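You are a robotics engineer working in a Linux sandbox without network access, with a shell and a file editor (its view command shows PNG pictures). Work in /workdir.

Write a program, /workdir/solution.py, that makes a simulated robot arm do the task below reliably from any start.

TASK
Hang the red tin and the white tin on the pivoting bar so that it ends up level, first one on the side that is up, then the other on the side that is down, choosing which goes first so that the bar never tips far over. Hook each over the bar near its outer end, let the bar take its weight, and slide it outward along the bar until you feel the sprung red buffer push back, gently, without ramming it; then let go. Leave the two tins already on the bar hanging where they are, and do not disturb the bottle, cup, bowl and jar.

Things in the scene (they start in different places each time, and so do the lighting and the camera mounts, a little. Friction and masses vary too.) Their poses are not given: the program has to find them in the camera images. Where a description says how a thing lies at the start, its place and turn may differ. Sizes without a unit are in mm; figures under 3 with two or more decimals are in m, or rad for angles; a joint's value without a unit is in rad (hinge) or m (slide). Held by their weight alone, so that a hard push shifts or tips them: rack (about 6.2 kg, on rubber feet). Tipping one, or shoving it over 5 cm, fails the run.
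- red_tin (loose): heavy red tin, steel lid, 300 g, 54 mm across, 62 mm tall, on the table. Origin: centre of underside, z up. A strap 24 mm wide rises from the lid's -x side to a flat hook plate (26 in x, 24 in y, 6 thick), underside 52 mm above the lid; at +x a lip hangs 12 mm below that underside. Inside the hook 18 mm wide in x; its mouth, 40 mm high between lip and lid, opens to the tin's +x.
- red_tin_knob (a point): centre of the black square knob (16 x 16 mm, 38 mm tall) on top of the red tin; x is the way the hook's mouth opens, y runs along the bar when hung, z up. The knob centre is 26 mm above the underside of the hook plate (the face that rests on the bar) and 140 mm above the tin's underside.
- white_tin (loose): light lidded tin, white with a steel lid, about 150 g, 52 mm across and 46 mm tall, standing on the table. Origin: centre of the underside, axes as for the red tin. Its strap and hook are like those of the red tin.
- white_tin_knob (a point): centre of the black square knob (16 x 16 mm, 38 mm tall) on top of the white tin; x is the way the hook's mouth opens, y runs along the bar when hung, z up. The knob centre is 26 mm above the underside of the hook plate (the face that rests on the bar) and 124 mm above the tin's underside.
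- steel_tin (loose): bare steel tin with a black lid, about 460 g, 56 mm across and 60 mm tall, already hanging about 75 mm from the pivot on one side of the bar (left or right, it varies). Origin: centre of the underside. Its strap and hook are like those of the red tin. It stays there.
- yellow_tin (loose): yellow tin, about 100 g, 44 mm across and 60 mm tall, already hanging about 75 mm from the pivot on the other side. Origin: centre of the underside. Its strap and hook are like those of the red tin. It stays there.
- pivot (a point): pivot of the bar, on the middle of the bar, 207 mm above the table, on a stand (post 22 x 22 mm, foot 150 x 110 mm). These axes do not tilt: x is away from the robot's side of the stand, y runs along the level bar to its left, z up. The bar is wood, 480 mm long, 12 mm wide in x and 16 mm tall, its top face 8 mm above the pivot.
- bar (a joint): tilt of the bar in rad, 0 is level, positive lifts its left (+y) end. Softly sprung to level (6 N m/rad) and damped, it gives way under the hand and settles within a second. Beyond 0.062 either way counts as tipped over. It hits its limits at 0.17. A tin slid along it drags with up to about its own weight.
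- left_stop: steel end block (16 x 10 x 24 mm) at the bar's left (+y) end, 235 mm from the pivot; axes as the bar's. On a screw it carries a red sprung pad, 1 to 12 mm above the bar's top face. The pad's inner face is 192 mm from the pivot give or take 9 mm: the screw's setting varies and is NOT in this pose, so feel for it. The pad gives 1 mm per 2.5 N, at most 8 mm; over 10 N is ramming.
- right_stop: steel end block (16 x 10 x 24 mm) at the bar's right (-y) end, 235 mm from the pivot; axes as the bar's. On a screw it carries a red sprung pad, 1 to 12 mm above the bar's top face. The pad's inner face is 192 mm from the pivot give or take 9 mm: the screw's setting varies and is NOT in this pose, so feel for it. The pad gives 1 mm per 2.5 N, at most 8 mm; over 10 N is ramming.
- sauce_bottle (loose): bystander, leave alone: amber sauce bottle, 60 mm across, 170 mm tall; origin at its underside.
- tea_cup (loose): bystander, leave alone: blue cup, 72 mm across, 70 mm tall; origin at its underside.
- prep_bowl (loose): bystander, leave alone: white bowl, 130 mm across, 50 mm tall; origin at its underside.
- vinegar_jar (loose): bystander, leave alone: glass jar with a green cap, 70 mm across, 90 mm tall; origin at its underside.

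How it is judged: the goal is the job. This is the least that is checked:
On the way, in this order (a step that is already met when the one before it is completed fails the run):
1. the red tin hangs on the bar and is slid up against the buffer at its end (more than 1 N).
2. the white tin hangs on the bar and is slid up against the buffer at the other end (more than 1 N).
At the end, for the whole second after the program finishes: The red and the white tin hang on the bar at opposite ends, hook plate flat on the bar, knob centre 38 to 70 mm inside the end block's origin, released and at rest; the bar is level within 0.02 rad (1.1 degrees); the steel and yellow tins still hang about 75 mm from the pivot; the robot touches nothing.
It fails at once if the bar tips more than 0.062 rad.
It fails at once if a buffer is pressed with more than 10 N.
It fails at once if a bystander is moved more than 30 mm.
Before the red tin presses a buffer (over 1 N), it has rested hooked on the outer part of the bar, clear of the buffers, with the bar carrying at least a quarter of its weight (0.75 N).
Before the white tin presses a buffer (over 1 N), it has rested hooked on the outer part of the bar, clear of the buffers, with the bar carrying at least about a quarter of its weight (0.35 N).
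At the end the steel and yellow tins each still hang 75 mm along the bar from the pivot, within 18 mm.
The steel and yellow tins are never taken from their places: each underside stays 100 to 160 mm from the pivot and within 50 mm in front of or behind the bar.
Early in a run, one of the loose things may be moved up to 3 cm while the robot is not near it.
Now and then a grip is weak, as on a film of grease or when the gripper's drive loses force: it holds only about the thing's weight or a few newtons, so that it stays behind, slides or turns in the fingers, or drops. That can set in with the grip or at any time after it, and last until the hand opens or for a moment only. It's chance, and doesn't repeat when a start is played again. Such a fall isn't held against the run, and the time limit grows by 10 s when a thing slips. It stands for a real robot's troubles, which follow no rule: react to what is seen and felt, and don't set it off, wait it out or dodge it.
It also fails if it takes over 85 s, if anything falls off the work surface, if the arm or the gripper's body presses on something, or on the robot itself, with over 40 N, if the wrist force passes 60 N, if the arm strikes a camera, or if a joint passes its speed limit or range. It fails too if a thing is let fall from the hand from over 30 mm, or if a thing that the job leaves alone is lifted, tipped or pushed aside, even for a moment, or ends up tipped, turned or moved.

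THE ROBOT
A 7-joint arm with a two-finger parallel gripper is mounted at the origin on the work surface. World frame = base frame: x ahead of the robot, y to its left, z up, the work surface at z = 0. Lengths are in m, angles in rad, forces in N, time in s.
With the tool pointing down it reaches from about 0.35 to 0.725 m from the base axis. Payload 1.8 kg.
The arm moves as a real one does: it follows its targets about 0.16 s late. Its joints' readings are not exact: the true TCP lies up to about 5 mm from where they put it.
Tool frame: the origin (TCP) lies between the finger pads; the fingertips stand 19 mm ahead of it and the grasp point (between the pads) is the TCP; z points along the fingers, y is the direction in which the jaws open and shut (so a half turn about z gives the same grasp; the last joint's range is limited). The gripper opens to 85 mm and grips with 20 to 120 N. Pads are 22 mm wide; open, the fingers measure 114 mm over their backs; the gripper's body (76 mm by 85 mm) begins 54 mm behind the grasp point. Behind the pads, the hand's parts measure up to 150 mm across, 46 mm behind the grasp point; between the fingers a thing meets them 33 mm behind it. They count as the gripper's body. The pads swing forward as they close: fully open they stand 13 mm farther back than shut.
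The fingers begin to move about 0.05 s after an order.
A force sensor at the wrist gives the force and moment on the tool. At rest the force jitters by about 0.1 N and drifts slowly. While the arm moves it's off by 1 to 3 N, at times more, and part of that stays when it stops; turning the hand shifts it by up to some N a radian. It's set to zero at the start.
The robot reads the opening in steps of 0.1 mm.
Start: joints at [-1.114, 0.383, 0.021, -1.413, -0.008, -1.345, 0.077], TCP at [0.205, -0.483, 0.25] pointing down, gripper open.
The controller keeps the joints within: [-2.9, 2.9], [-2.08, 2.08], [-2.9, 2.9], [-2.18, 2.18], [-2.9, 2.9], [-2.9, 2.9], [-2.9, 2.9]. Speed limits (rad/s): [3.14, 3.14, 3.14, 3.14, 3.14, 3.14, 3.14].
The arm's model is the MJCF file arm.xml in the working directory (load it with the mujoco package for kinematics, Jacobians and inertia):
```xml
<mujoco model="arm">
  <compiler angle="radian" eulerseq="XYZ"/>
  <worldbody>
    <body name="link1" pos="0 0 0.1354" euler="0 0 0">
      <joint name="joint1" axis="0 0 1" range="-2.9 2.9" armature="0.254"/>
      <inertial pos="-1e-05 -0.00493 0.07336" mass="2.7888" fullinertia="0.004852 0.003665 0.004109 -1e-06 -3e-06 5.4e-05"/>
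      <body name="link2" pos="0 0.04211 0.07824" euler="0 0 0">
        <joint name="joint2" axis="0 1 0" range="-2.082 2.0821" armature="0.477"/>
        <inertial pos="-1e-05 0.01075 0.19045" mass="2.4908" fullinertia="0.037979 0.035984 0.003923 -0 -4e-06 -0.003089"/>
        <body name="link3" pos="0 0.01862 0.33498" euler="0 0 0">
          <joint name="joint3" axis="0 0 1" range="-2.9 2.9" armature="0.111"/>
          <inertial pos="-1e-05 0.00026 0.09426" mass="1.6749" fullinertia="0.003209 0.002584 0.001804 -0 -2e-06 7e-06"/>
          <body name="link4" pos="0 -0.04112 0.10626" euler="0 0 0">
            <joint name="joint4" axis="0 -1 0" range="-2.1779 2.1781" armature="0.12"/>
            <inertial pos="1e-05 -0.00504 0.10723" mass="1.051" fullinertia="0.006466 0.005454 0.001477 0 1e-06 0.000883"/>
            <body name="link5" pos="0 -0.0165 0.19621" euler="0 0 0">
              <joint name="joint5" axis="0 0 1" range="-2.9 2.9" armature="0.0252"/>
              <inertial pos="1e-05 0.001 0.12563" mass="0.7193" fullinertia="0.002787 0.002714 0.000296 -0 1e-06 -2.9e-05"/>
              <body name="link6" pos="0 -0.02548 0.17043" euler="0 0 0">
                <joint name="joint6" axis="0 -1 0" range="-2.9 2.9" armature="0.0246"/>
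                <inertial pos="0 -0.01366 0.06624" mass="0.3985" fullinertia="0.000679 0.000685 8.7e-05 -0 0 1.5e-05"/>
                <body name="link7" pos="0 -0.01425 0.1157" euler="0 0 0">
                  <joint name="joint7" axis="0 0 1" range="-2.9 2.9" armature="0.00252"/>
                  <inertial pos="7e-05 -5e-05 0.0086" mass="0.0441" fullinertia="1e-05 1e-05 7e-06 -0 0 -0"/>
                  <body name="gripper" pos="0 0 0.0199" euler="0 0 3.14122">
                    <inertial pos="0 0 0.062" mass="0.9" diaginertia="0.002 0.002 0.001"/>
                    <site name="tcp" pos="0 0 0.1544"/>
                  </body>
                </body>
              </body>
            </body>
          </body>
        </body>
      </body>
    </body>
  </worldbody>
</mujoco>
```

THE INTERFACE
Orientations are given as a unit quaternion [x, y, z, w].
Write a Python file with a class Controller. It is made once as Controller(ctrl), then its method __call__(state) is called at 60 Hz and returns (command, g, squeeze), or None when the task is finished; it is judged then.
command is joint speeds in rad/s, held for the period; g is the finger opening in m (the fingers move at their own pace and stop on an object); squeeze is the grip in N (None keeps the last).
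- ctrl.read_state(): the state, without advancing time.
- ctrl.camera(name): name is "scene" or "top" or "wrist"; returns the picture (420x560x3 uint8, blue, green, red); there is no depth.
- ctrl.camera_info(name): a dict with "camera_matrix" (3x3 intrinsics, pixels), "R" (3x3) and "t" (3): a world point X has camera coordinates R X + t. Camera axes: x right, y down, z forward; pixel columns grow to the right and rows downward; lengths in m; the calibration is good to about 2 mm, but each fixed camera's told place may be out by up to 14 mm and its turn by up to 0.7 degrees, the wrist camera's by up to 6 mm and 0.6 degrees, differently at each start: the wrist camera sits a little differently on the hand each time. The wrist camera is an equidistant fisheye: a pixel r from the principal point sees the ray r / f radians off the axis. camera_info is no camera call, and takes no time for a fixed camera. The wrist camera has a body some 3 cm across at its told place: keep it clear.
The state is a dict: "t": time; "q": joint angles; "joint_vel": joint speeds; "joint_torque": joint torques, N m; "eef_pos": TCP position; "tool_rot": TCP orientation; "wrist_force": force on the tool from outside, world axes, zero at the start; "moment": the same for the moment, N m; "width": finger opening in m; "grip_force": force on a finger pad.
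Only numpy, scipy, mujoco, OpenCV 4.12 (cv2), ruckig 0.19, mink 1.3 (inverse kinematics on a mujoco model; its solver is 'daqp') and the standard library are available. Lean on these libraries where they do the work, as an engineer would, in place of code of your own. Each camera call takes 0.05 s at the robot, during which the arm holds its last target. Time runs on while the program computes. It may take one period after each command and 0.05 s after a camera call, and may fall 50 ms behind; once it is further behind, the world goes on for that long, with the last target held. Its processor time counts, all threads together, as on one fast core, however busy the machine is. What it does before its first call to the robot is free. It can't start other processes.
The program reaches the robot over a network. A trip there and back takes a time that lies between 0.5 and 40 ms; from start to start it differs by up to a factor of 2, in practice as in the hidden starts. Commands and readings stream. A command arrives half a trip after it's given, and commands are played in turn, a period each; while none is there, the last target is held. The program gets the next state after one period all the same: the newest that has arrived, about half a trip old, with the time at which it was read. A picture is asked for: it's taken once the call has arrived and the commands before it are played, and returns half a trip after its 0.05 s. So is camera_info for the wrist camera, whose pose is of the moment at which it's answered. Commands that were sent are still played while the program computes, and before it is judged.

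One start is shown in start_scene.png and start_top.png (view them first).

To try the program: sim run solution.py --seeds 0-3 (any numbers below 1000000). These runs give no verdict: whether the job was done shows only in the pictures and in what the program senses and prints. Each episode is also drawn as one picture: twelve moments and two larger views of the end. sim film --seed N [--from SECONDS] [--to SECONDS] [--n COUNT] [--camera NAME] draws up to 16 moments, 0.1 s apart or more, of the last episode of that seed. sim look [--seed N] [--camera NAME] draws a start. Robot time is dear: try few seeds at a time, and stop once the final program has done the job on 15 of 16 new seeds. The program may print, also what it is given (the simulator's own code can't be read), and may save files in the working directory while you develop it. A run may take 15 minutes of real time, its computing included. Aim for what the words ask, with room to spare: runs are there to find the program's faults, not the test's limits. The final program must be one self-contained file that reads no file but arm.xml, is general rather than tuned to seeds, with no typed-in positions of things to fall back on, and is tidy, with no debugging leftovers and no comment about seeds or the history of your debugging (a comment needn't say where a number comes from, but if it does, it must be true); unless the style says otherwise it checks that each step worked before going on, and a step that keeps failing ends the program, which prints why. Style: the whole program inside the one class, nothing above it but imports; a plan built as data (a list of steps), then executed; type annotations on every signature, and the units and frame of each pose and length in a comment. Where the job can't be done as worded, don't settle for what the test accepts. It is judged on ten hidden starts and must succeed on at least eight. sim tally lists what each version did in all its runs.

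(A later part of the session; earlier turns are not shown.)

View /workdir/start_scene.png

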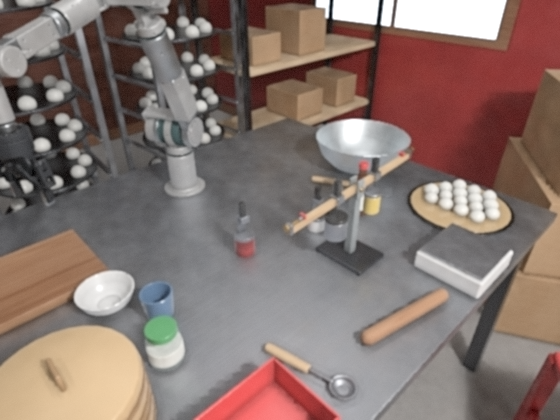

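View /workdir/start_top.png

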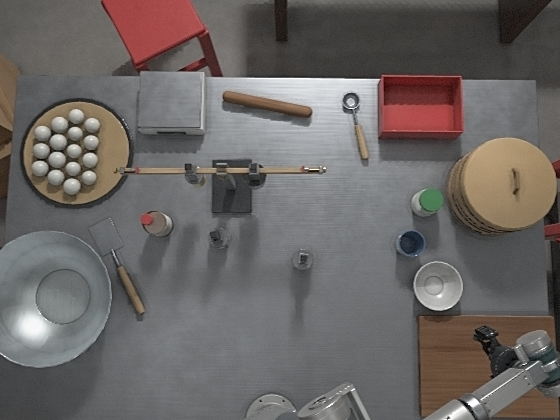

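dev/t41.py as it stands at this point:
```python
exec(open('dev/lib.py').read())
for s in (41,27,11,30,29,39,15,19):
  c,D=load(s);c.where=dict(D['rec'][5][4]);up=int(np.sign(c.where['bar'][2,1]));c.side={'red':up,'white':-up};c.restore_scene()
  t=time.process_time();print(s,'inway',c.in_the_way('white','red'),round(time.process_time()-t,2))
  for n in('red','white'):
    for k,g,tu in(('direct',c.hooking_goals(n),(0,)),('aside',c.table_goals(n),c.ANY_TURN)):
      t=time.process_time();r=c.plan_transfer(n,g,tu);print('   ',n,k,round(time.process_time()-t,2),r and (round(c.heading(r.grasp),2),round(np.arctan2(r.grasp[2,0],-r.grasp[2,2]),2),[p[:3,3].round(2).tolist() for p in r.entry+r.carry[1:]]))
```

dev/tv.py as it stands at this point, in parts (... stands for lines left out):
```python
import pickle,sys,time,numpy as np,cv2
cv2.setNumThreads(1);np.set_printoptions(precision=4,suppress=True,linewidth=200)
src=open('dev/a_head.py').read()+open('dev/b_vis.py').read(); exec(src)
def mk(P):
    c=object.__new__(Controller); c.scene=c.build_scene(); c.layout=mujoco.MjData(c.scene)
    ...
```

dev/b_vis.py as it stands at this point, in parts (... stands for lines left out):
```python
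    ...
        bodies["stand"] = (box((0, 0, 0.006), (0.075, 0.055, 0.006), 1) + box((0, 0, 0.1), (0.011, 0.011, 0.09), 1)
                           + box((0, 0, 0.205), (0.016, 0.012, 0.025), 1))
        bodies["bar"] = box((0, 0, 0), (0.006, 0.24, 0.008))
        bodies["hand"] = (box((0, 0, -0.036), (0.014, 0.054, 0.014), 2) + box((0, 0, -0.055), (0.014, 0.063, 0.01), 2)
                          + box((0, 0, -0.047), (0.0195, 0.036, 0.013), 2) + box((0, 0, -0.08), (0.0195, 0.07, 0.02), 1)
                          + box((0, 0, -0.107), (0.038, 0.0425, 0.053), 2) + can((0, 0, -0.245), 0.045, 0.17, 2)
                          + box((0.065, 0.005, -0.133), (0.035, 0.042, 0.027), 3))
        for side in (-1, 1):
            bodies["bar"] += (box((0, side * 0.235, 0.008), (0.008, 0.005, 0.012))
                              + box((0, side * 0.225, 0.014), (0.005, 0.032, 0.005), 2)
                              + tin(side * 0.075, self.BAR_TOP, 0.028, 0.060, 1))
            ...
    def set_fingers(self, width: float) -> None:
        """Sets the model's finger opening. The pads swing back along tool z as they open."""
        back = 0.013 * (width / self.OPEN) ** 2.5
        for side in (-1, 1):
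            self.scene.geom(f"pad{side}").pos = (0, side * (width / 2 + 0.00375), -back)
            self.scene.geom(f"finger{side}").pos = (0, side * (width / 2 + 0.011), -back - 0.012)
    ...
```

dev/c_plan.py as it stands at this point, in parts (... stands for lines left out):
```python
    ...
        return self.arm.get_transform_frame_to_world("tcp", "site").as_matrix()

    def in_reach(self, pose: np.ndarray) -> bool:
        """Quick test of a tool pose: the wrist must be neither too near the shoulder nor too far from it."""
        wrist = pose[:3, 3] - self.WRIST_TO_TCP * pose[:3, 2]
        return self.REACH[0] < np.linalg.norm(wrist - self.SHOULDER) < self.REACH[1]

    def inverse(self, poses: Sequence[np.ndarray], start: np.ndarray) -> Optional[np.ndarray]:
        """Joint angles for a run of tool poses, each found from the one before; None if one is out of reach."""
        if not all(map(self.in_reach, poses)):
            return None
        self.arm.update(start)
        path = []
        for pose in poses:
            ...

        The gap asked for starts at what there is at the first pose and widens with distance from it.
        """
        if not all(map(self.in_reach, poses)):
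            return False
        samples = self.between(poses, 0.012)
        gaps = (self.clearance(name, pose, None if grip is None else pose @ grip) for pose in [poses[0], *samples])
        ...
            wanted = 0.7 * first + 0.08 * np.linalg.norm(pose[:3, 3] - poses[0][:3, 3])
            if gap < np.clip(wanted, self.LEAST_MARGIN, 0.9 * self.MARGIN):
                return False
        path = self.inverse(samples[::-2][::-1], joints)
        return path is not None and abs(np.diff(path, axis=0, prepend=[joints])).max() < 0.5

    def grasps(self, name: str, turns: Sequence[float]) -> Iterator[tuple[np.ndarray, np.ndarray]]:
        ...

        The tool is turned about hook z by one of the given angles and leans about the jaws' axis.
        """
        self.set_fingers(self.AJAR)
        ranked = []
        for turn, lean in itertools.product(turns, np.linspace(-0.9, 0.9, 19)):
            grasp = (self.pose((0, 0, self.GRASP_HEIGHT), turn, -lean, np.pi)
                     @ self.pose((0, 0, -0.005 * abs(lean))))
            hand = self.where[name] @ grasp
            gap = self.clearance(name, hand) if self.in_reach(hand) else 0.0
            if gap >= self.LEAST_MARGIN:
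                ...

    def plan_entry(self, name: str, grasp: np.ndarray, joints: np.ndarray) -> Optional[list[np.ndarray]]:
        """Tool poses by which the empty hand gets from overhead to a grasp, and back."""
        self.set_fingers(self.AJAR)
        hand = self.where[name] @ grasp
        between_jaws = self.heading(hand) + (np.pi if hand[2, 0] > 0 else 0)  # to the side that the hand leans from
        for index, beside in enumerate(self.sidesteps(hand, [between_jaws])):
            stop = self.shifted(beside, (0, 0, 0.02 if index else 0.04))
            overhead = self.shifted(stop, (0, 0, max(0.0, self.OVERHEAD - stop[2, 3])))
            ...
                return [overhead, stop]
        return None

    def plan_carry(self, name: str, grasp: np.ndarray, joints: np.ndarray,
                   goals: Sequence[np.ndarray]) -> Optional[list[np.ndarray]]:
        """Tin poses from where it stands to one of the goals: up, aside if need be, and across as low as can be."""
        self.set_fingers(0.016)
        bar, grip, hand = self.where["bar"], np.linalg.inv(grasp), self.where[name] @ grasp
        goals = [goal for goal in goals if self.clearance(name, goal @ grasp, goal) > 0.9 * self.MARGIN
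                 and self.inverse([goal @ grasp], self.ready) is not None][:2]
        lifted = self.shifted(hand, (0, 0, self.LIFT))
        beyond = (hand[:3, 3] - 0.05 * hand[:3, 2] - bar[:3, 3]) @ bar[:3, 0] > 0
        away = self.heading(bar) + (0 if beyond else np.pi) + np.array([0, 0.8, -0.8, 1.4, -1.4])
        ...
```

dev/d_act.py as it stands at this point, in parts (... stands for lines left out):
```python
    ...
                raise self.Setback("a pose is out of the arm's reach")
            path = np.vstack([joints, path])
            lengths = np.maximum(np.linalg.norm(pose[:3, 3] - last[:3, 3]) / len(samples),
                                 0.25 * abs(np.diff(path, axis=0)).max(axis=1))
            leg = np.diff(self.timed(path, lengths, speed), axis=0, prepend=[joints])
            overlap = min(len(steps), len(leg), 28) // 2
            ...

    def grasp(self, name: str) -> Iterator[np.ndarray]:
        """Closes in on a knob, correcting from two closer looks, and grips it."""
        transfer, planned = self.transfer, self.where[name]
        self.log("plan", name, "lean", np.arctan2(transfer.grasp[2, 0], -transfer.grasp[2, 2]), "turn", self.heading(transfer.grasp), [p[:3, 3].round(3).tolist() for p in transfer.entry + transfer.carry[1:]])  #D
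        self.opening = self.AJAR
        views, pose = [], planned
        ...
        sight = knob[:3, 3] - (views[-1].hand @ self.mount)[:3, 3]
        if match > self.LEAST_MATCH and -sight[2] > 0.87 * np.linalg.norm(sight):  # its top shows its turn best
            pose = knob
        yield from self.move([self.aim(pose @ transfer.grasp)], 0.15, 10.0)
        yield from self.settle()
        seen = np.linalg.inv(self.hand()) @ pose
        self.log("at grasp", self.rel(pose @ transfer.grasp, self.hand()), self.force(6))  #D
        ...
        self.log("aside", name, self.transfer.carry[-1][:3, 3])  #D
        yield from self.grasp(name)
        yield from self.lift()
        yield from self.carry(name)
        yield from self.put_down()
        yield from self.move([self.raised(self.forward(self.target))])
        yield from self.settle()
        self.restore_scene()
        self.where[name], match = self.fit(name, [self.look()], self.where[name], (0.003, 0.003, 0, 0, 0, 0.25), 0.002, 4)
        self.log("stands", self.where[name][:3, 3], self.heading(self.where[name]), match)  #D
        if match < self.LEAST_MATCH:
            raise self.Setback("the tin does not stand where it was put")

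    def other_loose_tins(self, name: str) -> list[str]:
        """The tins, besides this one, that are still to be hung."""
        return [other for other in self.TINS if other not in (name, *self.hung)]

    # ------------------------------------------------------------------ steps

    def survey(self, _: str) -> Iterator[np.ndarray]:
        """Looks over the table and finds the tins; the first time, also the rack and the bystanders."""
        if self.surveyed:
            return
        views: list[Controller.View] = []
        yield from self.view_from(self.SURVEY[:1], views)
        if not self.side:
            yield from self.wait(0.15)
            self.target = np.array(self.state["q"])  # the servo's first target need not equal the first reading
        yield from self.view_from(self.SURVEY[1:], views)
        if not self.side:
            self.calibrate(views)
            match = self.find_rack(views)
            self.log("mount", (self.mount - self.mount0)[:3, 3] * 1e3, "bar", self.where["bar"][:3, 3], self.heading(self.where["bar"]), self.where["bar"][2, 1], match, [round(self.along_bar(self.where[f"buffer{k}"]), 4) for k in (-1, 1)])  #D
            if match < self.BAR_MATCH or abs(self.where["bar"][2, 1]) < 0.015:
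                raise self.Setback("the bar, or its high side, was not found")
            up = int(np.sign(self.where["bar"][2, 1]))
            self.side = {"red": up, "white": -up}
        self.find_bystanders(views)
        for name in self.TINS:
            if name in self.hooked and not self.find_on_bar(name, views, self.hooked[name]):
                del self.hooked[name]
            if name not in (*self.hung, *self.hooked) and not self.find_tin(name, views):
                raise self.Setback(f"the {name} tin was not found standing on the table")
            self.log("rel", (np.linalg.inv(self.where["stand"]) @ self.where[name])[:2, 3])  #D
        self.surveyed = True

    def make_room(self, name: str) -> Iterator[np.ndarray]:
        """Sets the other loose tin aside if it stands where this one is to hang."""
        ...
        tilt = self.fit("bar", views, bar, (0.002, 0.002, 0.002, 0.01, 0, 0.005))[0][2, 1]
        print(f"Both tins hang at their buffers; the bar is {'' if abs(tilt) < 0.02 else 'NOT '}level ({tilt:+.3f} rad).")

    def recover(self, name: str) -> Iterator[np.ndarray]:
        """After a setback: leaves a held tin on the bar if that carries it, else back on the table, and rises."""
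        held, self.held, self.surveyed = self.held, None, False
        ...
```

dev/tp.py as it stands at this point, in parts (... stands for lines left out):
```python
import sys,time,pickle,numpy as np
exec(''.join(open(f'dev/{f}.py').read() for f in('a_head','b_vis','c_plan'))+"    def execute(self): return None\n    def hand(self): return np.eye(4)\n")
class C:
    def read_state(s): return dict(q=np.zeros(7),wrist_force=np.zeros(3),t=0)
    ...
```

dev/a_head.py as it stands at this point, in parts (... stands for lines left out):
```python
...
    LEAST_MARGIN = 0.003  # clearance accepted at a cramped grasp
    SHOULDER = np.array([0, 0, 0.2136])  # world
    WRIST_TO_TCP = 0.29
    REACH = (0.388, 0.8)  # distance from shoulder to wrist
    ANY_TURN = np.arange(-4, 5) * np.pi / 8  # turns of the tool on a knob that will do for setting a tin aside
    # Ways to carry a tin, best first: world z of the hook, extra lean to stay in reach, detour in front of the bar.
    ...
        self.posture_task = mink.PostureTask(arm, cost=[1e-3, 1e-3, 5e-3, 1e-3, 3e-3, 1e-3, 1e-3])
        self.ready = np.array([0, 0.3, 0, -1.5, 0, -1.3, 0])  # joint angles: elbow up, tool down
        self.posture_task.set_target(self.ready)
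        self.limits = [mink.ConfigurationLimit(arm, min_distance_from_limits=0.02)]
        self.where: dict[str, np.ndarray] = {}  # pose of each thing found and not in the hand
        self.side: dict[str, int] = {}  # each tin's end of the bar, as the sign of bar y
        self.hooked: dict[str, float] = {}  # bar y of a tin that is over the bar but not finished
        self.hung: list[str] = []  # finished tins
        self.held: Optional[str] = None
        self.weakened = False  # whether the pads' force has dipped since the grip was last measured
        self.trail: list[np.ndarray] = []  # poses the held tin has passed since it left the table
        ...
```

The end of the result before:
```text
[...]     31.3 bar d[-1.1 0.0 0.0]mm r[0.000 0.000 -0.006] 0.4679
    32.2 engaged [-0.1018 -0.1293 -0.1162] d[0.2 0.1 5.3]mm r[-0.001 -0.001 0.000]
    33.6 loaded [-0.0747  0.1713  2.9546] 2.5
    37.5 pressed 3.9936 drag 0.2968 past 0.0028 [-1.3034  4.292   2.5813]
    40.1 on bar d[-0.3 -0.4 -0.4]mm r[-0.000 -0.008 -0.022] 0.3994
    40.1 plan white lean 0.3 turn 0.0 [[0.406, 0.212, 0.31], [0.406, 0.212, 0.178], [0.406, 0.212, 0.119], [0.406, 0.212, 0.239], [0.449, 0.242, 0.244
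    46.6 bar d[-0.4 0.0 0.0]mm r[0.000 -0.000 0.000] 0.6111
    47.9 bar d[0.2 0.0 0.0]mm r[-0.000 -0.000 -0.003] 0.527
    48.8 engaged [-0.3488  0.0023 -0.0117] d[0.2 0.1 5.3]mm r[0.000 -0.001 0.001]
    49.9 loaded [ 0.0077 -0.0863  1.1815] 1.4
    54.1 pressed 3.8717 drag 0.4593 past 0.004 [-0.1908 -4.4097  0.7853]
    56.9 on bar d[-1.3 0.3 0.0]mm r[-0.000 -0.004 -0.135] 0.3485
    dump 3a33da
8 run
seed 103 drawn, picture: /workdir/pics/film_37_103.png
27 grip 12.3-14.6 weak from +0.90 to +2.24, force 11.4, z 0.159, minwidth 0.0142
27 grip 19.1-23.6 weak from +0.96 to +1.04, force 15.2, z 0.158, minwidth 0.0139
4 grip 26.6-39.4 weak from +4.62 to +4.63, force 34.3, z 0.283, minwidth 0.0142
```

```bash
cd /workdir; awk '/^seed 41/,/^seed 27/' o1.txt | grep -E " (look|closed|knob|seated|grip|lifted|s,) " | head -40 | cut -c1-150; awk '/^seed 27/,/^seed 4:/' o1.txt | grep -E " (look|closed|knob|seated|grip|lifted|s,) " | cut -c1-150;awk '/^seed 4:/,/^seed 11/' o1.txt | grep -E " (closed|knob|seated|grip|lifted|s,) " | cut -c1-150; grep Both o1.txt; sim film --seed 41 --from 10 --to 30 --n 16 --camera wrist; sim film --seed 103 --from 0 --to 23 --n 16 --camera top
```

```text
seed 41: stopped at 95.01 s: out of time (95.01 s, 1.56 s of it while the program computed)
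    10.7 look d[0.3 1.4 0.0]mm r[0.000 0.000 0.042] 0.3773 0.0976
    12.0 look d[0.5 0.1 0.0]mm r[0.000 0.000 0.003] 0.3749 0.0976
    12.0 knob d[-0.2 0.2 0.0]mm r[0.000 0.000 -0.088] 0.2792
    13.2 closed 0.0185 78.011 [ 0.0932 -1.5634  2.9947]
    13.2 seated d[-0.6 0.1 0.0]mm r[0.000 -0.003 0.096] 0.3348
    13.6 lifted [0.6075 0.4275 0.3024]
    13.6 grip d[1.5 -0.4 -5.8]mm r[0.000 -0.023 -0.000] 0.2286 0.2837 78.8839 0.0147
    13.6 s, make_room red: the grip is weak.
    17.1 look d[-0.3 -2.7 0.0]mm r[0.000 0.000 -0.193] 0.1839 0.0976
    18.5 look d[-1.6 3.3 0.0]mm r[0.000 0.000 -0.254] 0.1928 0.0976
    18.5 knob d[0.2 -0.2 0.0]mm r[0.000 0.000 -0.245] 0.2386
    21.3 closed 0.0185 78.0806 [-0.1126 -1.2299  1.872 ]
    21.4 seated d[0.5 -0.1 0.0]mm r[-0.000 0.004 0.027] 0.2967
    22.2 lifted [ 0.6359  0.2644 -1.8765]
    22.3 grip d[-1.1 0.3 -0.0]mm r[-0.000 0.022 0.000] 0.2766 0.2955 78.1957 0.0185
    30.6 look d[-1.2 0.5 0.0]mm r[0.000 0.000 -0.091] 0.2255 0.1136
    31.9 look d[1.8 -0.0 0.0]mm r[0.000 0.000 0.126] 0.25 0.1136
    31.9 knob d[0.7 -0.2 0.0]mm r[0.000 0.000 -0.016] 0.3041
    33.0 closed 0.0144 79.2011 [ 0.1912 -1.4832  1.9385]
    33.1 seated d[-0.8 -0.3 -0.0]mm r[-0.000 0.002 0.024] 0.3359
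    33.9 lifted [ 0.1002 -0.0412 -2.5502]
    34.0 grip d[-0.5 -0.5 -2.8]mm r[-0.000 0.002 0.000] 0.3552 0.3629 78.4643 0.0144
    36.3 grip d[0.2 -0.3 0.0]mm r[0.000 -0.003 -0.000] 0.494 0.4957 78.4112 0.0144
    37.5 grip d[-0.1 -0.0 -1.4]mm r[-0.000 -0.009 0.000] 0.3926 0.3951 78.4106 0.0144
    47.9 look d[-0.4 -0.2 0.0]mm r[0.000 0.000 -0.137] 0.2711 0.0976
    49.1 look d[0.3 0.6 0.0]mm r[0.000 0.000 0.026] 0.2695 0.0976
    49.1 knob d[1.0 0.5 0.0]mm r[0.000 0.000 -0.001] 0.3008
    50.3 closed 0.0144 79.4249 [ 0.4314 -2.0833  0.9168]
    50.4 seated d[-0.7 -1.0 -0.0]mm r[0.000 0.002 -0.043] 0.3172
    51.2 lifted [ 0.1714  0.0104 -1.6964]
    51.3 grip d[-1.1 0.4 -4.4]mm r[0.000 -0.013 -0.000] 0.3595 0.376 79.1199 0.0144
    54.6 grip d[0.5 0.1 2.3]mm r[0.000 0.002 0.000] 0.4073 0.4119 79.0309 0.0144
    55.3 s, hook white: the hand met something.
    62.7 look d[1.4 -1.6 0.0]mm r[0.000 0.000 -0.016] 0.2457 0.0976
    64.1 look d[0.7 0.3 0.0]mm r[0.000 0.000 0.028] 0.2541 0.0976
    64.1 knob d[0.1 0.2 0.0]mm r[0.000 0.000 -0.011] 0.3055
    65.3 closed 0.0144 78.9378 [ 0.7577 -1.7806  0.6034]
    65.3 seated d[-0.6 -0.7 0.0]mm r[0.000 -0.007 0.016] 0.2921
    66.2 lifted [ 0.0452 -0.2205 -1.5709]
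seed 27: stopped at 85.00 s: out of time (85.0 s, 1.57 s of it while the program computed)
    10.1 look d[-1.9 0.1 0.0]mm r[0.000 0.000 0.019] 0.2948 0.1003
    11.4 look d[1.5 1.0 0.0]mm r[0.000 0.000 -0.111] 0.2628 0.1003
    11.4 knob d[-0.4 -0.0 0.0]mm r[0.000 0.000 0.088] 0.2676
    12.5 closed 0.0142 79.7415 [-0.4392  3.8184  1.1666]
    12.6 seated d[0.6 0.9 -0.0]mm r[-0.000 0.004 -0.005] 0.4663
    13.4 lifted [ 0.1778 -0.0133 -1.7758]
    13.5 grip d[-0.6 -0.1 -5.6]mm r[-0.000 -0.012 -0.000] 0.4295 0.4684 79.4729 0.0142
    13.5 s, make_room red: a pose is out of the arm's reach.
    17.1 look d[1.7 -2.9 0.0]mm r[0.000 0.000 -0.034] 0.2943 0.1003
    18.4 look d[-0.4 1.0 0.0]mm r[0.000 0.000 -0.001] 0.2655 0.1003
    18.4 knob d[1.4 -0.2 0.0]mm r[0.000 0.000 0.042] 0.2944
    19.6 closed 0.0142 79.8709 [-0.7307  4.0665  1.2363]
    19.6 seated d[0.6 0.9 0.0]mm r[0.000 0.004 -0.018] 0.4353
    20.4 lifted [-0.0939  0.0451 -1.8296]
    20.5 grip d[-0.3 0.3 -5.0]mm r[0.000 -0.004 0.000] 0.4213 0.4636 79.5909 0.0142
    23.0 s, make_room red: a pose is out of the arm's reach.
    26.2 look d[0.6 0.2 0.0]mm r[0.000 0.000 0.015] 0.2721 0.1163
    27.5 look d[0.2 1.1 0.0]mm r[0.000 0.000 0.000] 0.3129 0.1163
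    27.5 knob d[0.1 0.8 0.0]mm r[0.000 0.000 -0.096] 0.4672
    29.8 closed 0.014 81.3901 [-2.8702  4.0727 -0.3159]
    29.8 seated d[-3.1 -0.8 -0.0]mm r[0.000 -0.007 0.021] 0.3303
    30.6 lifted [-0.2932  0.083  -3.0387]
    30.6 grip d[-0.4 -0.2 -5.5]mm r[0.000 0.007 -0.000] 0.3797 0.4097 80.9737 0.014
    34.2 grip d[-0.3 0.3 -5.1]mm r[-0.000 0.009 0.000] 0.3099 0.4067 80.9711 0.014
    34.2 s, hook red: a pose is out of the arm's reach.
    43.5 look d[-1.0 1.0 0.0]mm r[0.000 0.000 0.054] 0.2688 0.1163
    44.7 look d[0.9 0.3 0.0]mm r[0.000 0.000 -0.041] 0.2739 0.1163
    44.7 knob d[-0.2 0.8 0.0]mm r[0.000 0.000 -0.006] 0.2812
    46.0 closed 0.014 81.2222 [-0.1284  0.1679  1.7746]
    46.1 seated d[-1.2 -1.3 0.0]mm r[-0.000 0.001 -0.023] 0.2263
    46.4 lifted [ 0.2844  0.3119 -0.0373]
    46.4 grip d[2.1 -0.1 -3.8]mm r[-0.000 -0.075 -0.000] 0.2542 0.2765 9.8528 0.0157
    46.4 s, take red: the grip is weak.
    50.2 look d[-6.9 0.1 0.0]mm r[0.000 0.000 -0.058] 0.2521 0.1163
    51.4 look d[2.9 0.8 0.0]mm r[0.000 0.000 0.083] 0.2704 0.1163
    51.4 knob d[-0.0 0.9 0.0]mm r[0.000 0.000 0.001] 0.2914
    52.6 closed 0.014 80.9955 [0.206  0.0739 1.8048]
    52.6 seated d[-0.3 -1.1 -0.0]mm r[-0.000 0.001 0.000] 0.2064
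    53.6 lifted [-0.3748  0.0093 -3.0997]
    53.7 grip d[3.3 -0.5 -10.1]mm r[-0.000 -0.100 0.000] 0.2122 0.2445 80.6888 0.014
    61.7 look d[2.3 -1.2 0.0]mm r[0.000 0.000 -0.061] 0.2388 0.1163
    62.9 look d[2.7 0.3 0.0]mm r[0.000 0.000 0.019] 0.2838 0.1163
    62.9 knob d[-0.1 0.5 0.0]mm r[0.000 0.000 -0.073] 0.2817
    64.0 closed 0.0143 79.0999 [-0.4066  4.326   1.8898]
    64.1 seated d[-0.9 0.5 0.0]mm r[0.000 -0.004 0.016] 0.37
    65.0 lifted [ 2.5000e-03 -9.2900e-02 -3.0745e+00]
    65.0 grip d[-1.9 0.0 -6.5]mm r[0.000 0.031 0.000] 0.3675 0.3567 78.7417 0.0143
    67.4 grip d[-1.7 -0.6 -7.2]mm r[-0.000 -0.013 -0.000] 0.4897 0.4872 78.6556 0.0143
    68.7 grip d[-0.6 -1.1 -3.5]mm r[0.000 -0.012 0.000] 0.4127 0.4283 78.6736 0.0143
    80.4 look d[-0.7 6.9 0.0]mm r[0.000 0.000 -0.015] 0.2521 0.1003
    81.6 look d[-0.3 0.7 0.0]mm r[0.000 0.000 -0.035] 0.2399 0.1003
    81.6 knob d[1.7 -0.3 0.0]mm r[0.000 0.000 -0.078] 0.2493
    82.8 closed 0.0146 78.0344 [0.0299 3.4152 1.9215]
    82.8 seated d[-1.2 -1.1 0.0]mm r[0.000 -0.003 0.091] 0.3025
    83.6 lifted [ 0.0248  0.1665 -0.8469]
    83.7 grip d[0.1 0.3 -1.5]mm r[0.000 -0.009 0.000] 0.3805 0.3818 78.0963 0.0146
seed 4: ran (61.87 s, 1.17 s of it while the program computed)
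seed 4: ran (61.87 s, 1.17 s of it while the program computed)
    11.9 knob d[0.8 -0.5 0.0]mm r[0.000 0.000 -0.035] 0.3097
    14.6 closed 0.0167 78.0157 [ 4.7821 -1.5823  0.6647]
    14.6 seated d[-0.1 -0.2 -0.0]mm r[-0.000 -0.004 -0.042] 0.3157
    15.3 lifted [ 0.0301 -0.2355 -1.7732]
    15.4 grip d[-0.0 0.5 -0.3]mm r[-0.000 -0.004 -0.000] 0.3223 0.3272 78.1112 0.0167
    25.6 knob d[-0.8 0.0 0.0]mm r[0.000 0.000 -0.087] 0.2274
    26.7 closed 0.0146 78.5746 [ 3.4689 -1.0285  1.8575]
    26.8 seated d[0.5 -0.5 -0.0]mm r[0.000 -0.002 0.069] 0.3424
    27.6 lifted [ 0.3569 -0.056  -2.3542]
    27.7 grip d[-0.5 0.4 -4.6]mm r[0.000 -0.009 -0.000] 0.3539 0.3743 78.0582 0.0146
    30.6 grip d[-0.2 0.3 -5.0]mm r[-0.000 -0.012 0.000] 0.4787 0.496 78.2674 0.0146
    31.8 grip d[0.1 0.0 -5.9]mm r[0.000 -0.006 -0.000] 0.4323 0.45 82.201 0.0142
    44.1 knob d[0.6 -0.2 0.0]mm r[0.000 0.000 -0.017] 0.25
    45.2 closed 0.0144 79.3587 [ 3.0581 -1.23    0.6305]
    45.2 seated d[-1.1 0.1 -0.0]mm r[-0.000 -0.006 0.008] 0.3889
    46.1 lifted [-0.4215 -0.1498 -1.287 ]
    46.1 grip d[0.4 -0.2 0.9]mm r[-0.000 -0.005 -0.000] 0.4193 0.412 78.8025 0.0144
    48.2 grip d[-0.3 0.2 -3.9]mm r[0.000 0.006 -0.000] 0.5521 0.553 78.8412 0.0144
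    49.4 grip d[0.4 -0.1 1.3]mm r[0.000 -0.002 0.000] 0.4393 0.4406 78.8328 0.0144
seed 11: ran (51.71 s, 1.43 s of it while the program computed)
    Both tins hang at their buffers; the bar is level (+0.010 rad).
    Both tins hang at their buffers; the bar is level (-0.015 rad).
    Both tins hang at their buffers; the bar is level (+0.013 rad).
    Both tins hang at their buffers; the bar is level (-0.005 rad).
    Both tins hang at their buffers; the bar is level (+0.005 rad).
    Both tins hang at their buffers; the bar is level (+0.000 rad).
picture: /workdir/pics/part_0_41.png
picture: /workdir/pics/part_1_103.png
```

View /workdir/pics/part_0_41.png

View /workdir/pics/part_1_103.png

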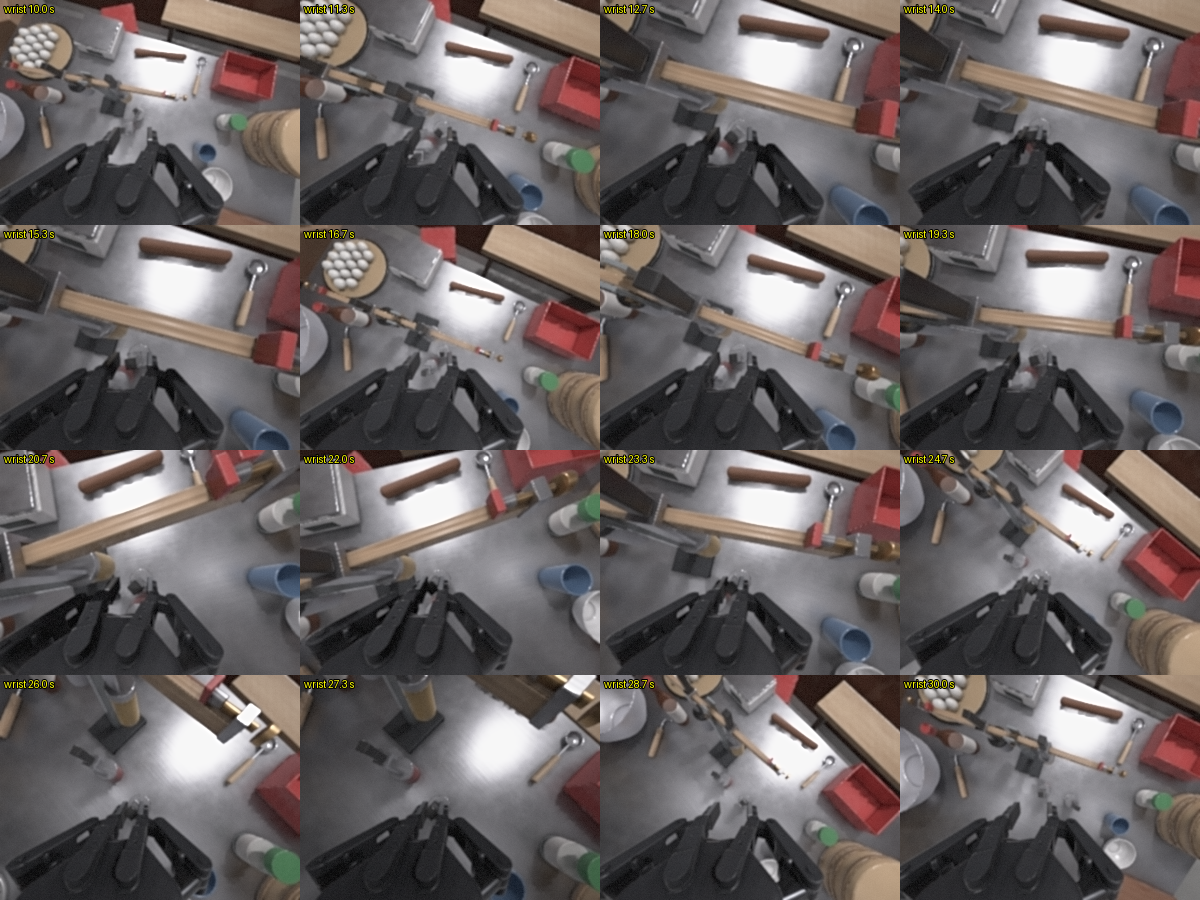

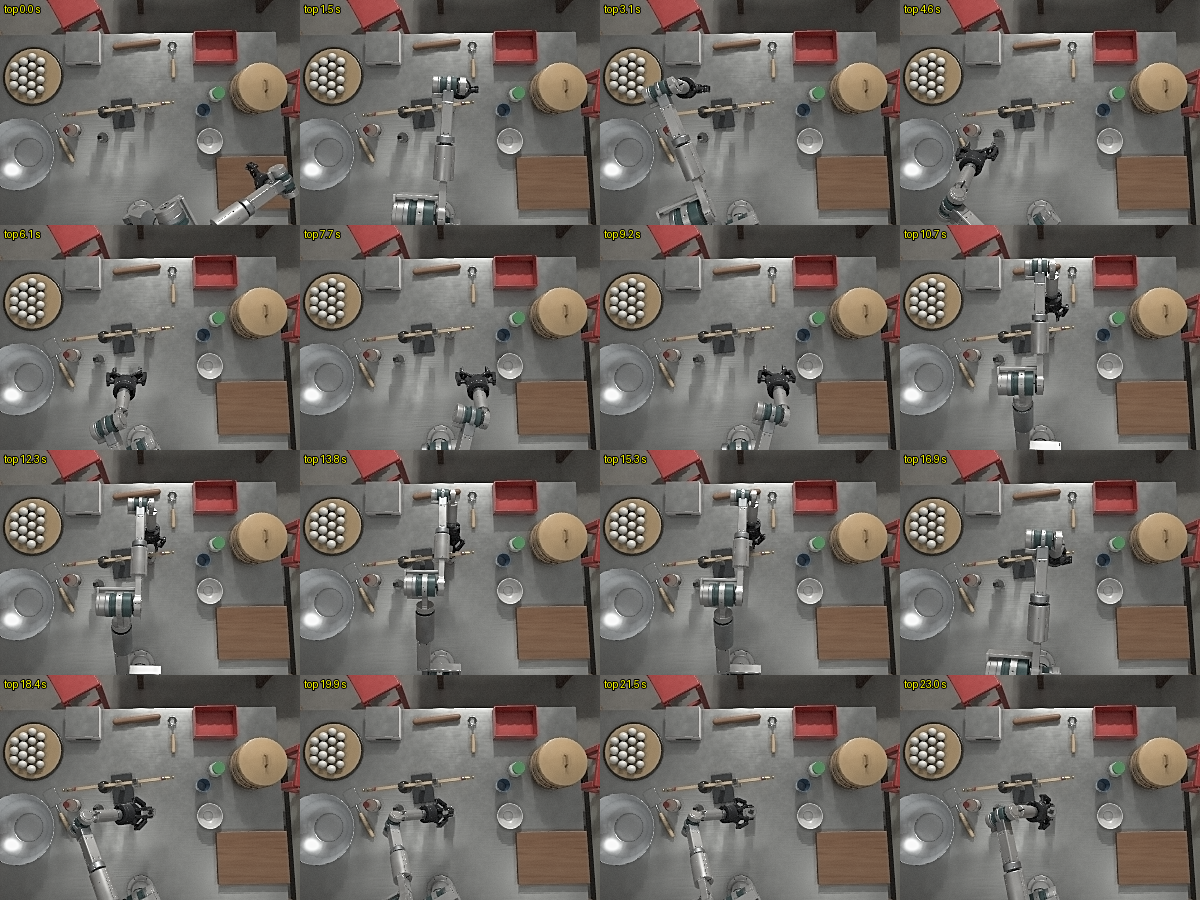

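```bash
cd /workdir; python - <<'E'
def rep(a,b,n=1):
    global s
    assert s.count(a)==n,(a,s.count(a))
    s=s.replace(a,b)
s=open('dev/b_vis.py').read()
a=s.index('        bodies["hand"] = (');b=s.index('        for side in (-1, 1):\n            bodies["bar"] +=')
s=s[:a]+'''        bodies["hand"] = "".join((
            box((0, 0, -0.036), (0.014, 0.054, 0.014), 2), box((0, 0, -0.055), (0.014, 0.063, 0.01), 2),  # links
            box((0, 0, -0.047), (0.0195, 0.036, 0.013), 2), box((0, 0, -0.08), (0.0195, 0.07, 0.02), 1),
            box((0, 0, -0.063), (0.028, 0.0425, 0.009), 2), box((0, 0, -0.113), (0.038, 0.0425, 0.047), 2),  # body
            can((0, 0, -0.245), 0.045, 0.17, 2), box((0.065, 0.005, -0.133), (0.035, 0.042, 0.027), 3)))  # wrist, camera
'''+s[b:]
open('dev/b_vis.py','w').write(s)

s=open('dev/c_plan.py').read()
rep('''        if not all(map(self.in_reach, poses)):
            return None
        self.arm.update(start)''','''        self.arm.update(start)''')
rep('''"""Quick test of a tool pose: the wrist must be neither too near the shoulder nor too far from it."""''',
    '''"""Whether a tool pose leaves the wrist, with some room to spare, neither too near the shoulder nor too far."""''')
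rep('''        path = self.inverse(samples[::-2][::-1], joints)
''','''        if not all(map(self.in_reach, samples)):
            return False
        path = self.inverse(samples[::-2][::-1], joints)
''')
rep('''            grasp = (self.pose((0, 0, self.GRASP_HEIGHT), turn, -lean, np.pi)
                     @ self.pose((0, 0, -0.005 * abs(lean))))
''','''            grasp = self.pose((0, 0, self.GRASP_HEIGHT), turn, -lean, np.pi) @ self.pose((0, 0, -0.005 * abs(lean)))
            if len(turns) > 1:  # not for hanging, so the fingers may sit lower, farther from a bar overhead
                grasp = grasp @ self.pose((-0.007 * lean, 0, 0))
''')
rep('''        goals = [goal for goal in goals if self.clearance(name, goal @ grasp, goal) > 0.9 * self.MARGIN
                 and self.inverse([goal @ grasp], self.ready) is not None][:2]
''','''        goals = [goal for goal in goals if all(self.in_reach(pose @ grasp) for pose in self.onward(name, goal))
                 and self.clearance(name, goal @ grasp, goal) > 0.9 * self.MARGIN
                 and self.inverse([goal @ grasp], self.ready) is not None][:2]
''')
rep('''    def plan_carry(''','''    def onward(self, name: str, goal: np.ndarray) -> list[np.ndarray]:
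        """A goal and the farthest tin poses that follow it, in setting the tin down or in hanging it."""
        if goal[2, 3] < self.PIVOT_HEIGHT:
            return [goal, self.shifted(goal, (0, 0, -self.LIFT - 0.005))]
        return [goal, self.over_bar(self.along_bar(goal), 0.005, self.MOUTH_HEIGHT),
                self.over_bar(self.contact_place(name), 0, -0.015), self.over_bar(self.contact_place(name), 0, 0.06)]

    def plan_carry(''')
open('dev/c_plan.py','w').write(s)

s=open('dev/d_act.py').read()
rep("0.25 * abs(np.diff(path","0.35 * abs(np.diff(path")
rep('''        yield from self.move([self.aim(pose @ transfer.grasp)], 0.15, 10.0)
''','''        self.set_fingers(self.AJAR)
        if planned[:3, 0] @ pose[:3, 0] < np.cos(0.35) or self.clearance(name, pose @ transfer.grasp) < 0.001:
            raise self.Setback("the tin stands too far off its planned pose")
        yield from self.move([self.aim(pose @ transfer.grasp)], 0.15, 10.0)
''')
rep('''        yield from self.carry(name)
        yield from self.put_down()
        yield from self.move([self.raised(self.forward(self.target))])
        yield from self.settle()
        self.restore_scene()
        self.where[name], match = self.fit(name, [self.look()], self.where[name], (0.003, 0.003, 0, 0, 0, 0.25), 0.002, 4)
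        self.log("stands", self.where[name][:3, 3], self.heading(self.where[name]), match)  #D
        if match < self.LEAST_MATCH:
            raise self.Setback("the tin does not stand where it was put")
''','''        yield from self.carry(name)
        yield from self.put_down()
        yield from self.move([self.raised(self.forward(self.target))])
        if self.weakened:
            yield from self.find_again(name)
            return
        yield from self.settle()
        self.restore_scene()
        self.where[name], match = self.fit(name, [self.look()], self.where[name], (0.003, 0.003, 0, 0, 0, 0.05), 0.002)
        self.log("stands", self.where[name][:3, 3], self.heading(self.where[name]), match)  #D
        if match < self.LEAST_MATCH:
            yield from self.find_again(name)

    def find_again(self, name: str) -> Iterator[np.ndarray]:
        """Finds a tin that may have moved or turned, on the bar or on the table, from a few views around it."""
        x, y = self.where[name][:2, 3]
        y = np.clip(y, -0.15, 0.2)
        viewpoints = [((0.36, y + 0.1, 0.34), 0.45), ((0.36, y - 0.1, 0.34), 0.45)]
        if x > self.where["bar"][0, 3] - 0.07:
            viewpoints.insert(0, ((0.56, y, 0.34), 0.2))
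        views: list[Controller.View] = []
        yield from self.view_from(viewpoints, views)
        self.locate(name, views)

    def locate(self, name: str, views: Sequence[View]) -> None:
        """Finds a tin on the bar, if it was last over it, or else on the table."""
        if name in self.hooked and not self.find_on_bar(name, views, self.hooked[name]):
            del self.hooked[name]
        if name not in self.hooked and not self.find_tin(name, views):
            raise self.Setback(f"the {name} tin was not found standing on the table")
        self.log("rel", (np.linalg.inv(self.where["stand"]) @ self.where[name])[:2, 3])  #D
''')
a=s.index("        for name in self.TINS:\n            if name in self.hooked and not");b=s.index("        self.surveyed = True\n")
s=s[:a]+'''        for name in self.TINS:
            if name not in self.hung:
                self.locate(name, views)
'''+s[b:]
a=s.index("    def recover(");b=s.index("    def execute(")
s=s[:a]+'''    def recover(self, _: str) -> Iterator[np.ndarray]:
        """After a setback: leaves a held tin on the bar if that carries it, else back on the table, and rises.

        Then it looks for the tin again, unless that was squarely held and hardly left the table.
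        """
        name, holding, surveyed = self.working_on, self.held is not None, self.surveyed
        self.held, self.surveyed = None, False
        yield from self.settle()
        known = holding and 0 < len(self.trail) < 3 and abs(np.sin(2 * self.heading(self.transfer.grasp))) < 0.1
        if holding:
            self.where[name] = self.standing(name, self.hand() @ self.grip)
        if holding and self.trail and self.state["width"] > 0.009:
            self.held = self.where.pop(name) is not None and name
            self.hooked.pop(name, None)
            try:
                yield from self.move([pose @ np.linalg.inv(self.grip) for pose in self.trail[:0:-1]], 0.25)
                yield from self.put_down()
            except self.Setback:
                self.held, self.where[name] = None, self.standing(name, self.hand() @ self.grip)
        yield from self.set_opening(self.AJAR)
        hand = self.forward(self.target)
        if hand[2, 3] < self.OVERHEAD - 0.001:
            self.restore_scene()
            self.set_fingers(self.AJAR)
            clear = self.transfer is None or self.passable(name, [hand, self.raised(hand)], self.target)
            yield from self.move([self.raised(hand)] if clear or hand[2, 3] > self.PIVOT_HEIGHT else self.transfer.entry[::-1], 0.3)
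        if surveyed and name in self.where and name not in self.hung:
            if not known:
                yield from self.find_again(name)
            self.surveyed = True

'''+s[b:]
rep("            self.held = self.where.pop(name) is not None and name\n","            self.held = name\n")
rep('''        transfer, planned = self.transfer, self.where[name]
''','''        transfer, planned, self.working_on = self.transfer, self.where[name], name
''')
open('dev/d_act.py','w').write(s)
s=open('dev/a_head.py').read()
rep("min_distance_from_limits=0.02","min_distance_from_limits=0.008")
rep("REACH = (0.388, 0.8)","REACH = (0.391, 0.797)")
rep("        self.held: Optional","        self.working_on = \"\"  # the tin last reached for\n        self.held: Optional")
open('dev/a_head.py','w').write(s)
E
OMP_NUM_THREADS=1 python dev/t41.py | cut -c1-100;  OMP_NUM_THREADS=1 python dev/tp.py near 150 | sort -k12 -g
```

```text
41 inway True 0.01
    red direct 0.05 None
    red aside 0.08 (0.0, np.float64(0.2), [[0.48, 0.02, 0.31], [0.48, 0.02, 0.19], [0.48, 0.02, 0.13
    white direct 0.01 None
    white aside 0.13 (0.39, np.float64(0.4), [[0.53, -0.0, 0.31], [0.53, -0.0, 0.16], [0.54, -0.02, 
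27 inway True 0.02
    red direct 0.04 None
    red aside 0.1 (-1.57, np.float64(0.6), [[0.57, 0.2, 0.31], [0.57, 0.2, 0.17], [0.53, 0.18, 0.14]
    white direct 0.04 (0.0, np.float64(0.4), [[0.49, 0.03, 0.31], [0.49, 0.03, 0.18], [0.49, 0.03, 0
    white aside 0.07 (0.0, np.float64(0.4), [[0.49, 0.03, 0.31], [0.49, 0.03, 0.18], [0.49, 0.03, 0.
11 inway False 0.01
    red direct 0.18 (-0.0, np.float64(-0.5), [[0.58, 0.09, 0.31], [0.58, 0.09, 0.17], [0.57, 0.07, 0
    red aside 0.08 (0.0, np.float64(-0.4), [[0.59, 0.09, 0.31], [0.59, 0.09, 0.17], [0.58, 0.09, 0.1
    white direct 0.03 (0.0, np.float64(0.2), [[0.39, -0.18, 0.31], [0.39, -0.18, 0.18], [0.39, -0.18
    white aside 0.06 (0.0, np.float64(0.2), [[0.39, -0.18, 0.31], [0.39, -0.18, 0.18], [0.39, -0.18,
30 inway False 0.01
    red direct 0.0 None
    red aside 0.11 (-0.39, np.float64(-0.4), [[0.62, -0.15, 0.31], [0.62, -0.15, 0.17], [0.63, -0.15
    white direct 0.03 (0.0, np.float64(0.2), [[0.4, 0.19, 0.31], [0.4, 0.19, 0.18], [0.4, 0.19, 0.12
    white aside 0.06 (0.0, np.float64(0.2), [[0.4, 0.19, 0.31], [0.4, 0.19, 0.18], [0.4, 0.19, 0.12]
29 inway False 0.01
    red direct 0.06 (-0.0, np.float64(-0.6), [[0.57, 0.2, 0.31], [0.57, 0.2, 0.18], [0.58, 0.2, 0.14
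    red aside 0.08 (-1.57, np.float64(0.2), [[0.55, 0.2, 0.31], [0.55, 0.2, 0.19], [0.55, 0.2, 0.14]
    white direct 0.03 (0.0, np.float64(0.3), [[0.46, -0.22, 0.31], [0.46, -0.22, 0.18], [0.46, -0.22
    white aside 0.07 (0.0, np.float64(0.3), [[0.46, -0.22, 0.31], [0.46, -0.22, 0.18], [0.46, -0.22,
39 inway False 0.01
    red direct 0.03 (0.0, np.float64(-0.2), [[0.61, -0.16, 0.31], [0.61, -0.16, 0.19], [0.61, -0.16,
    red aside 0.07 (0.0, np.float64(-0.1), [[0.61, -0.16, 0.31], [0.61, -0.16, 0.19], [0.61, -0.16, 
    white direct 0.03 (0.0, np.float64(0.2), [[0.42, 0.15, 0.31], [0.42, 0.15, 0.18], [0.42, 0.15, 0
    white aside 0.06 (0.0, np.float64(0.2), [[0.42, 0.15, 0.31], [0.42, 0.15, 0.18], [0.42, 0.15, 0.
15 inway False 0.01
    red direct 0.02 (0.0, np.float64(0.2), [[0.44, -0.08, 0.31], [0.44, -0.08, 0.19], [0.41, -0.08, 
    red aside 0.07 (0.0, np.float64(0.2), [[0.44, -0.08, 0.31], [0.44, -0.08, 0.19], [0.41, -0.08, 0
    white direct 0.0 None
    white aside 0.09 (1.57, np.float64(0.6), [[0.44, -0.18, 0.31], [0.44, -0.18, 0.15], [0.42, -0.16
19 inway False 0.01
    red direct 0.02 (0.0, np.float64(0.3), [[0.47, -0.08, 0.31], [0.47, -0.08, 0.19], [0.47, -0.08, 
    red aside 0.07 (0.0, np.float64(0.3), [[0.46, -0.08, 0.31], [0.46, -0.08, 0.19], [0.47, -0.08, 0
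    white direct 0.03 (0.0, np.float64(0.2), [[0.38, 0.24, 0.31], [0.38, 0.24, 0.18], [0.38, 0.24, 0
    white aside 0.06 (0.0, np.float64(0.2), [[0.38, 0.24, 0.31], [0.38, 0.24, 0.18], [0.38, 0.24, 0.
Counter({'direct': 99, 'aside': 27, 'NONE': 24})
aside red piv 0.60 0.03 tin 0.55 0.18 yaw -0.30 rel -0.037 0.150 t 0.27 lean 0.5 q 0.0 gap 0.015 z 0.24
aside white piv 0.65 -0.04 tin 0.61 0.08 yaw -0.35 rel -0.037 0.118 t 0.17 lean 0.5 q 0.0 gap 0.011 z 0.24
aside white piv 0.53 0.11 tin 0.47 -0.10 yaw 0.54 rel -0.031 -0.217 t 0.09 lean 0.5 q -0.4 gap 0.015 z 0.24
NONE white piv 0.58 -0.02 tin 0.57 0.11 yaw -0.36 rel -0.029 0.123 t 0.24 
aside white piv 0.56 -0.07 tin 0.51 0.08 yaw 0.44 rel -0.028 0.148 t 0.09 lean 0.5 q -0.4 gap 0.011 z 0.24
aside white piv 0.61 0.03 tin 0.60 0.16 yaw 0.21 rel -0.028 0.128 t 0.19 lean 0.4 q -0.4 gap 0.004 z 0.24
aside red piv 0.65 0.03 tin 0.61 -0.18 yaw 0.49 rel -0.026 -0.213 t 0.34 lean 0.7 q 0.0 gap 0.014 z 0.24
NONE white piv 0.57 -0.07 tin 0.54 -0.19 yaw 0.47 rel -0.023 -0.116 t 0.06 
NONE white piv 0.59 -0.08 tin 0.56 0.04 yaw 0.51 rel -0.022 0.116 t 0.06 
aside white piv 0.54 -0.09 tin 0.53 0.17 yaw 0.52 rel -0.022 0.260 t 0.09 lean 0.6 q -1.6 gap 0.015 z 0.24
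aside white piv 0.56 -0.10 tin 0.55 0.10 yaw 0.34 rel -0.020 0.196 t 0.17 lean 0.5 q -0.4 gap 0.013 z 0.24
aside red piv 0.62 0.02 tin 0.59 -0.18 yaw 0.03 rel -0.019 -0.205 t 0.27 lean 0.5 q 0.0 gap 0.011 z 0.24
NONE red piv 0.55 -0.03 tin 0.53 -0.16 yaw 0.03 rel -0.018 -0.125 t 0.04 
aside red piv 0.52 0.02 tin 0.50 0.21 yaw 0.08 rel -0.018 0.190 t 0.13 lean 0.5 q 0.0 gap 0.013 z 0.24
NONE white piv 0.61 -0.10 tin 0.58 0.03 yaw -0.51 rel -0.017 0.132 t 0.10 
aside red piv 0.57 0.06 tin 0.57 -0.11 yaw 0.44 rel -0.017 -0.175 t 0.17 lean 0.6 q -0.4 gap 0.015 z 0.24
aside white piv 0.65 0.06 tin 0.61 0.22 yaw -0.00 rel -0.017 0.161 t 0.41 lean 0.9 q 0.4 gap 0.005 z 0.24
aside red piv 0.50 0.09 tin 0.46 -0.14 yaw -0.14 rel -0.015 -0.239 t 0.13 lean 0.8 q 0.8 gap 0.015 z 0.24
NONE red piv 0.52 -0.06 tin 0.50 0.08 yaw -0.42 rel -0.013 0.144 t 0.05 
NONE red piv 0.63 -0.04 tin 0.61 0.08 yaw 0.15 rel -0.013 0.121 t 0.05 
aside red piv 0.55 0.08 tin 0.52 -0.18 yaw -0.38 rel -0.008 -0.270 t 0.09 lean 0.5 q 1.6 gap 0.015 z 0.24
NONE red piv 0.51 0.08 tin 0.51 0.25 yaw -0.24 rel -0.007 0.170 t 0.08 
NONE red piv 0.59 -0.03 tin 0.59 -0.19 yaw -0.05 rel -0.004 -0.165 t 0.08 
NONE white piv 0.58 -0.03 tin 0.59 0.16 yaw 0.35 rel -0.004 0.184 t 0.07 
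NONE white piv 0.57 0.08 tin 0.58 0.22 yaw -0.41 rel -0.001 0.140 t 0.04 
NONE white piv 0.59 0.13 tin 0.57 -0.02 yaw 0.06 rel -0.001 -0.144 t 0.05 
NONE red piv 0.51 -0.09 tin 0.52 0.06 yaw -0.05 rel 0.001 0.150 t 0.11 
NONE white piv 0.58 -0.10 tin 0.57 0.03 yaw 0.01 rel 0.001 0.133 t 0.05 
NONE red piv 0.53 0.00 tin 0.53 0.19 yaw 0.29 rel 0.004 0.190 t 0.19 
NONE white piv 0.58 -0.10 tin 0.61 0.07 yaw 0.50 rel 0.005 0.175 t 0.06 
NONE white piv 0.60 -0.11 tin 0.59 0.10 yaw 0.23 rel 0.005 0.214 t 0.54 
NONE red piv 0.55 0.07 tin 0.57 0.22 yaw -0.06 rel 0.006 0.154 t 0.10 
NONE red piv 0.56 0.12 tin 0.58 -0.06 yaw -0.18 rel 0.006 -0.185 t 0.13 
NONE red piv 0.54 0.07 tin 0.54 -0.06 yaw 0.23 rel 0.007 -0.130 t 0.05 
aside white piv 0.53 -0.01 tin 0.54 0.17 yaw -0.17 rel 0.008 0.180 t 0.26 lean -0.8 q 0.0 gap 0.015 z 0.37
NONE white piv 0.61 -0.01 tin 0.60 0.15 yaw 0.35 rel 0.010 0.156 t 0.05 
NONE red piv 0.52 0.09 tin 0.55 -0.16 yaw -0.22 rel 0.016 -0.249 t 1.32 
NONE red piv 0.59 -0.02 tin 0.60 0.11 yaw 0.25 rel 0.016 0.130 t 0.04 
aside white piv 0.55 0.04 tin 0.55 -0.12 yaw 0.56 rel 0.016 -0.161 t 0.07 lean -0.7 q -0.8 gap 0.015 z 0.36
NONE red piv 0.59 0.13 tin 0.61 -0.04 yaw 0.07 rel 0.017 -0.178 t 0.07 
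aside red piv 0.53 0.04 tin 0.54 -0.13 yaw 0.10 rel 0.018 -0.171 t 0.08 lean -0.6 q -0.0 gap 0.015 z 0.35
aside white piv 0.52 0.03 tin 0.54 -0.16 yaw -0.53 rel 0.018 -0.189 t 0.12 lean -0.7 q 0.4 gap 0.015 z 0.36
aside white piv 0.61 0.12 tin 0.59 -0.17 yaw -0.41 rel 0.019 -0.289 t 0.18 lean 0.4 q 1.6 gap 0.015 z 0.24
aside red piv 0.56 -0.00 tin 0.56 0.22 yaw 0.45 rel 0.021 0.219 t 0.10 lean -0.6 q -0.0 gap 0.014 z 0.36
aside white piv 0.58 0.12 tin 0.60 -0.05 yaw 0.25 rel 0.023 -0.177 t 0.12 lean -0.6 q -0.0 gap 0.015 z 0.36
aside red piv 0.54 0.00 tin 0.56 -0.19 yaw -0.35 rel 0.026 -0.196 t 0.14 lean -0.4 q 0.4 gap 0.015 z 0.35
aside red piv 0.51 -0.10 tin 0.55 0.08 yaw -0.31 rel 0.027 0.184 t 0.31 lean -0.6 q -0.0 gap 0.015 z 0.35
aside white piv 0.58 0.07 tin 0.61 0.21 yaw -0.60 rel 0.027 0.137 t 0.09 lean -0.4 q 0.8 gap 0.006 z 0.36
aside red piv 0.55 -0.09 tin 0.57 0.07 yaw -0.34 rel 0.029 0.163 t 0.17 lean -0.4 q 0.4 gap 0.015 z 0.35
aside red piv 0.55 -0.00 tin 0.60 0.17 yaw 0.30 rel 0.034 0.175 t 0.17 lean -0.4 q -0.4 gap 0.015 z 0.35
aside white piv 0.56 0.06 tin 0.58 -0.14 yaw 0.17 rel 0.039 -0.197 t 0.13 lean -0.4 q 0.0 gap 0.015 z 0.36
```

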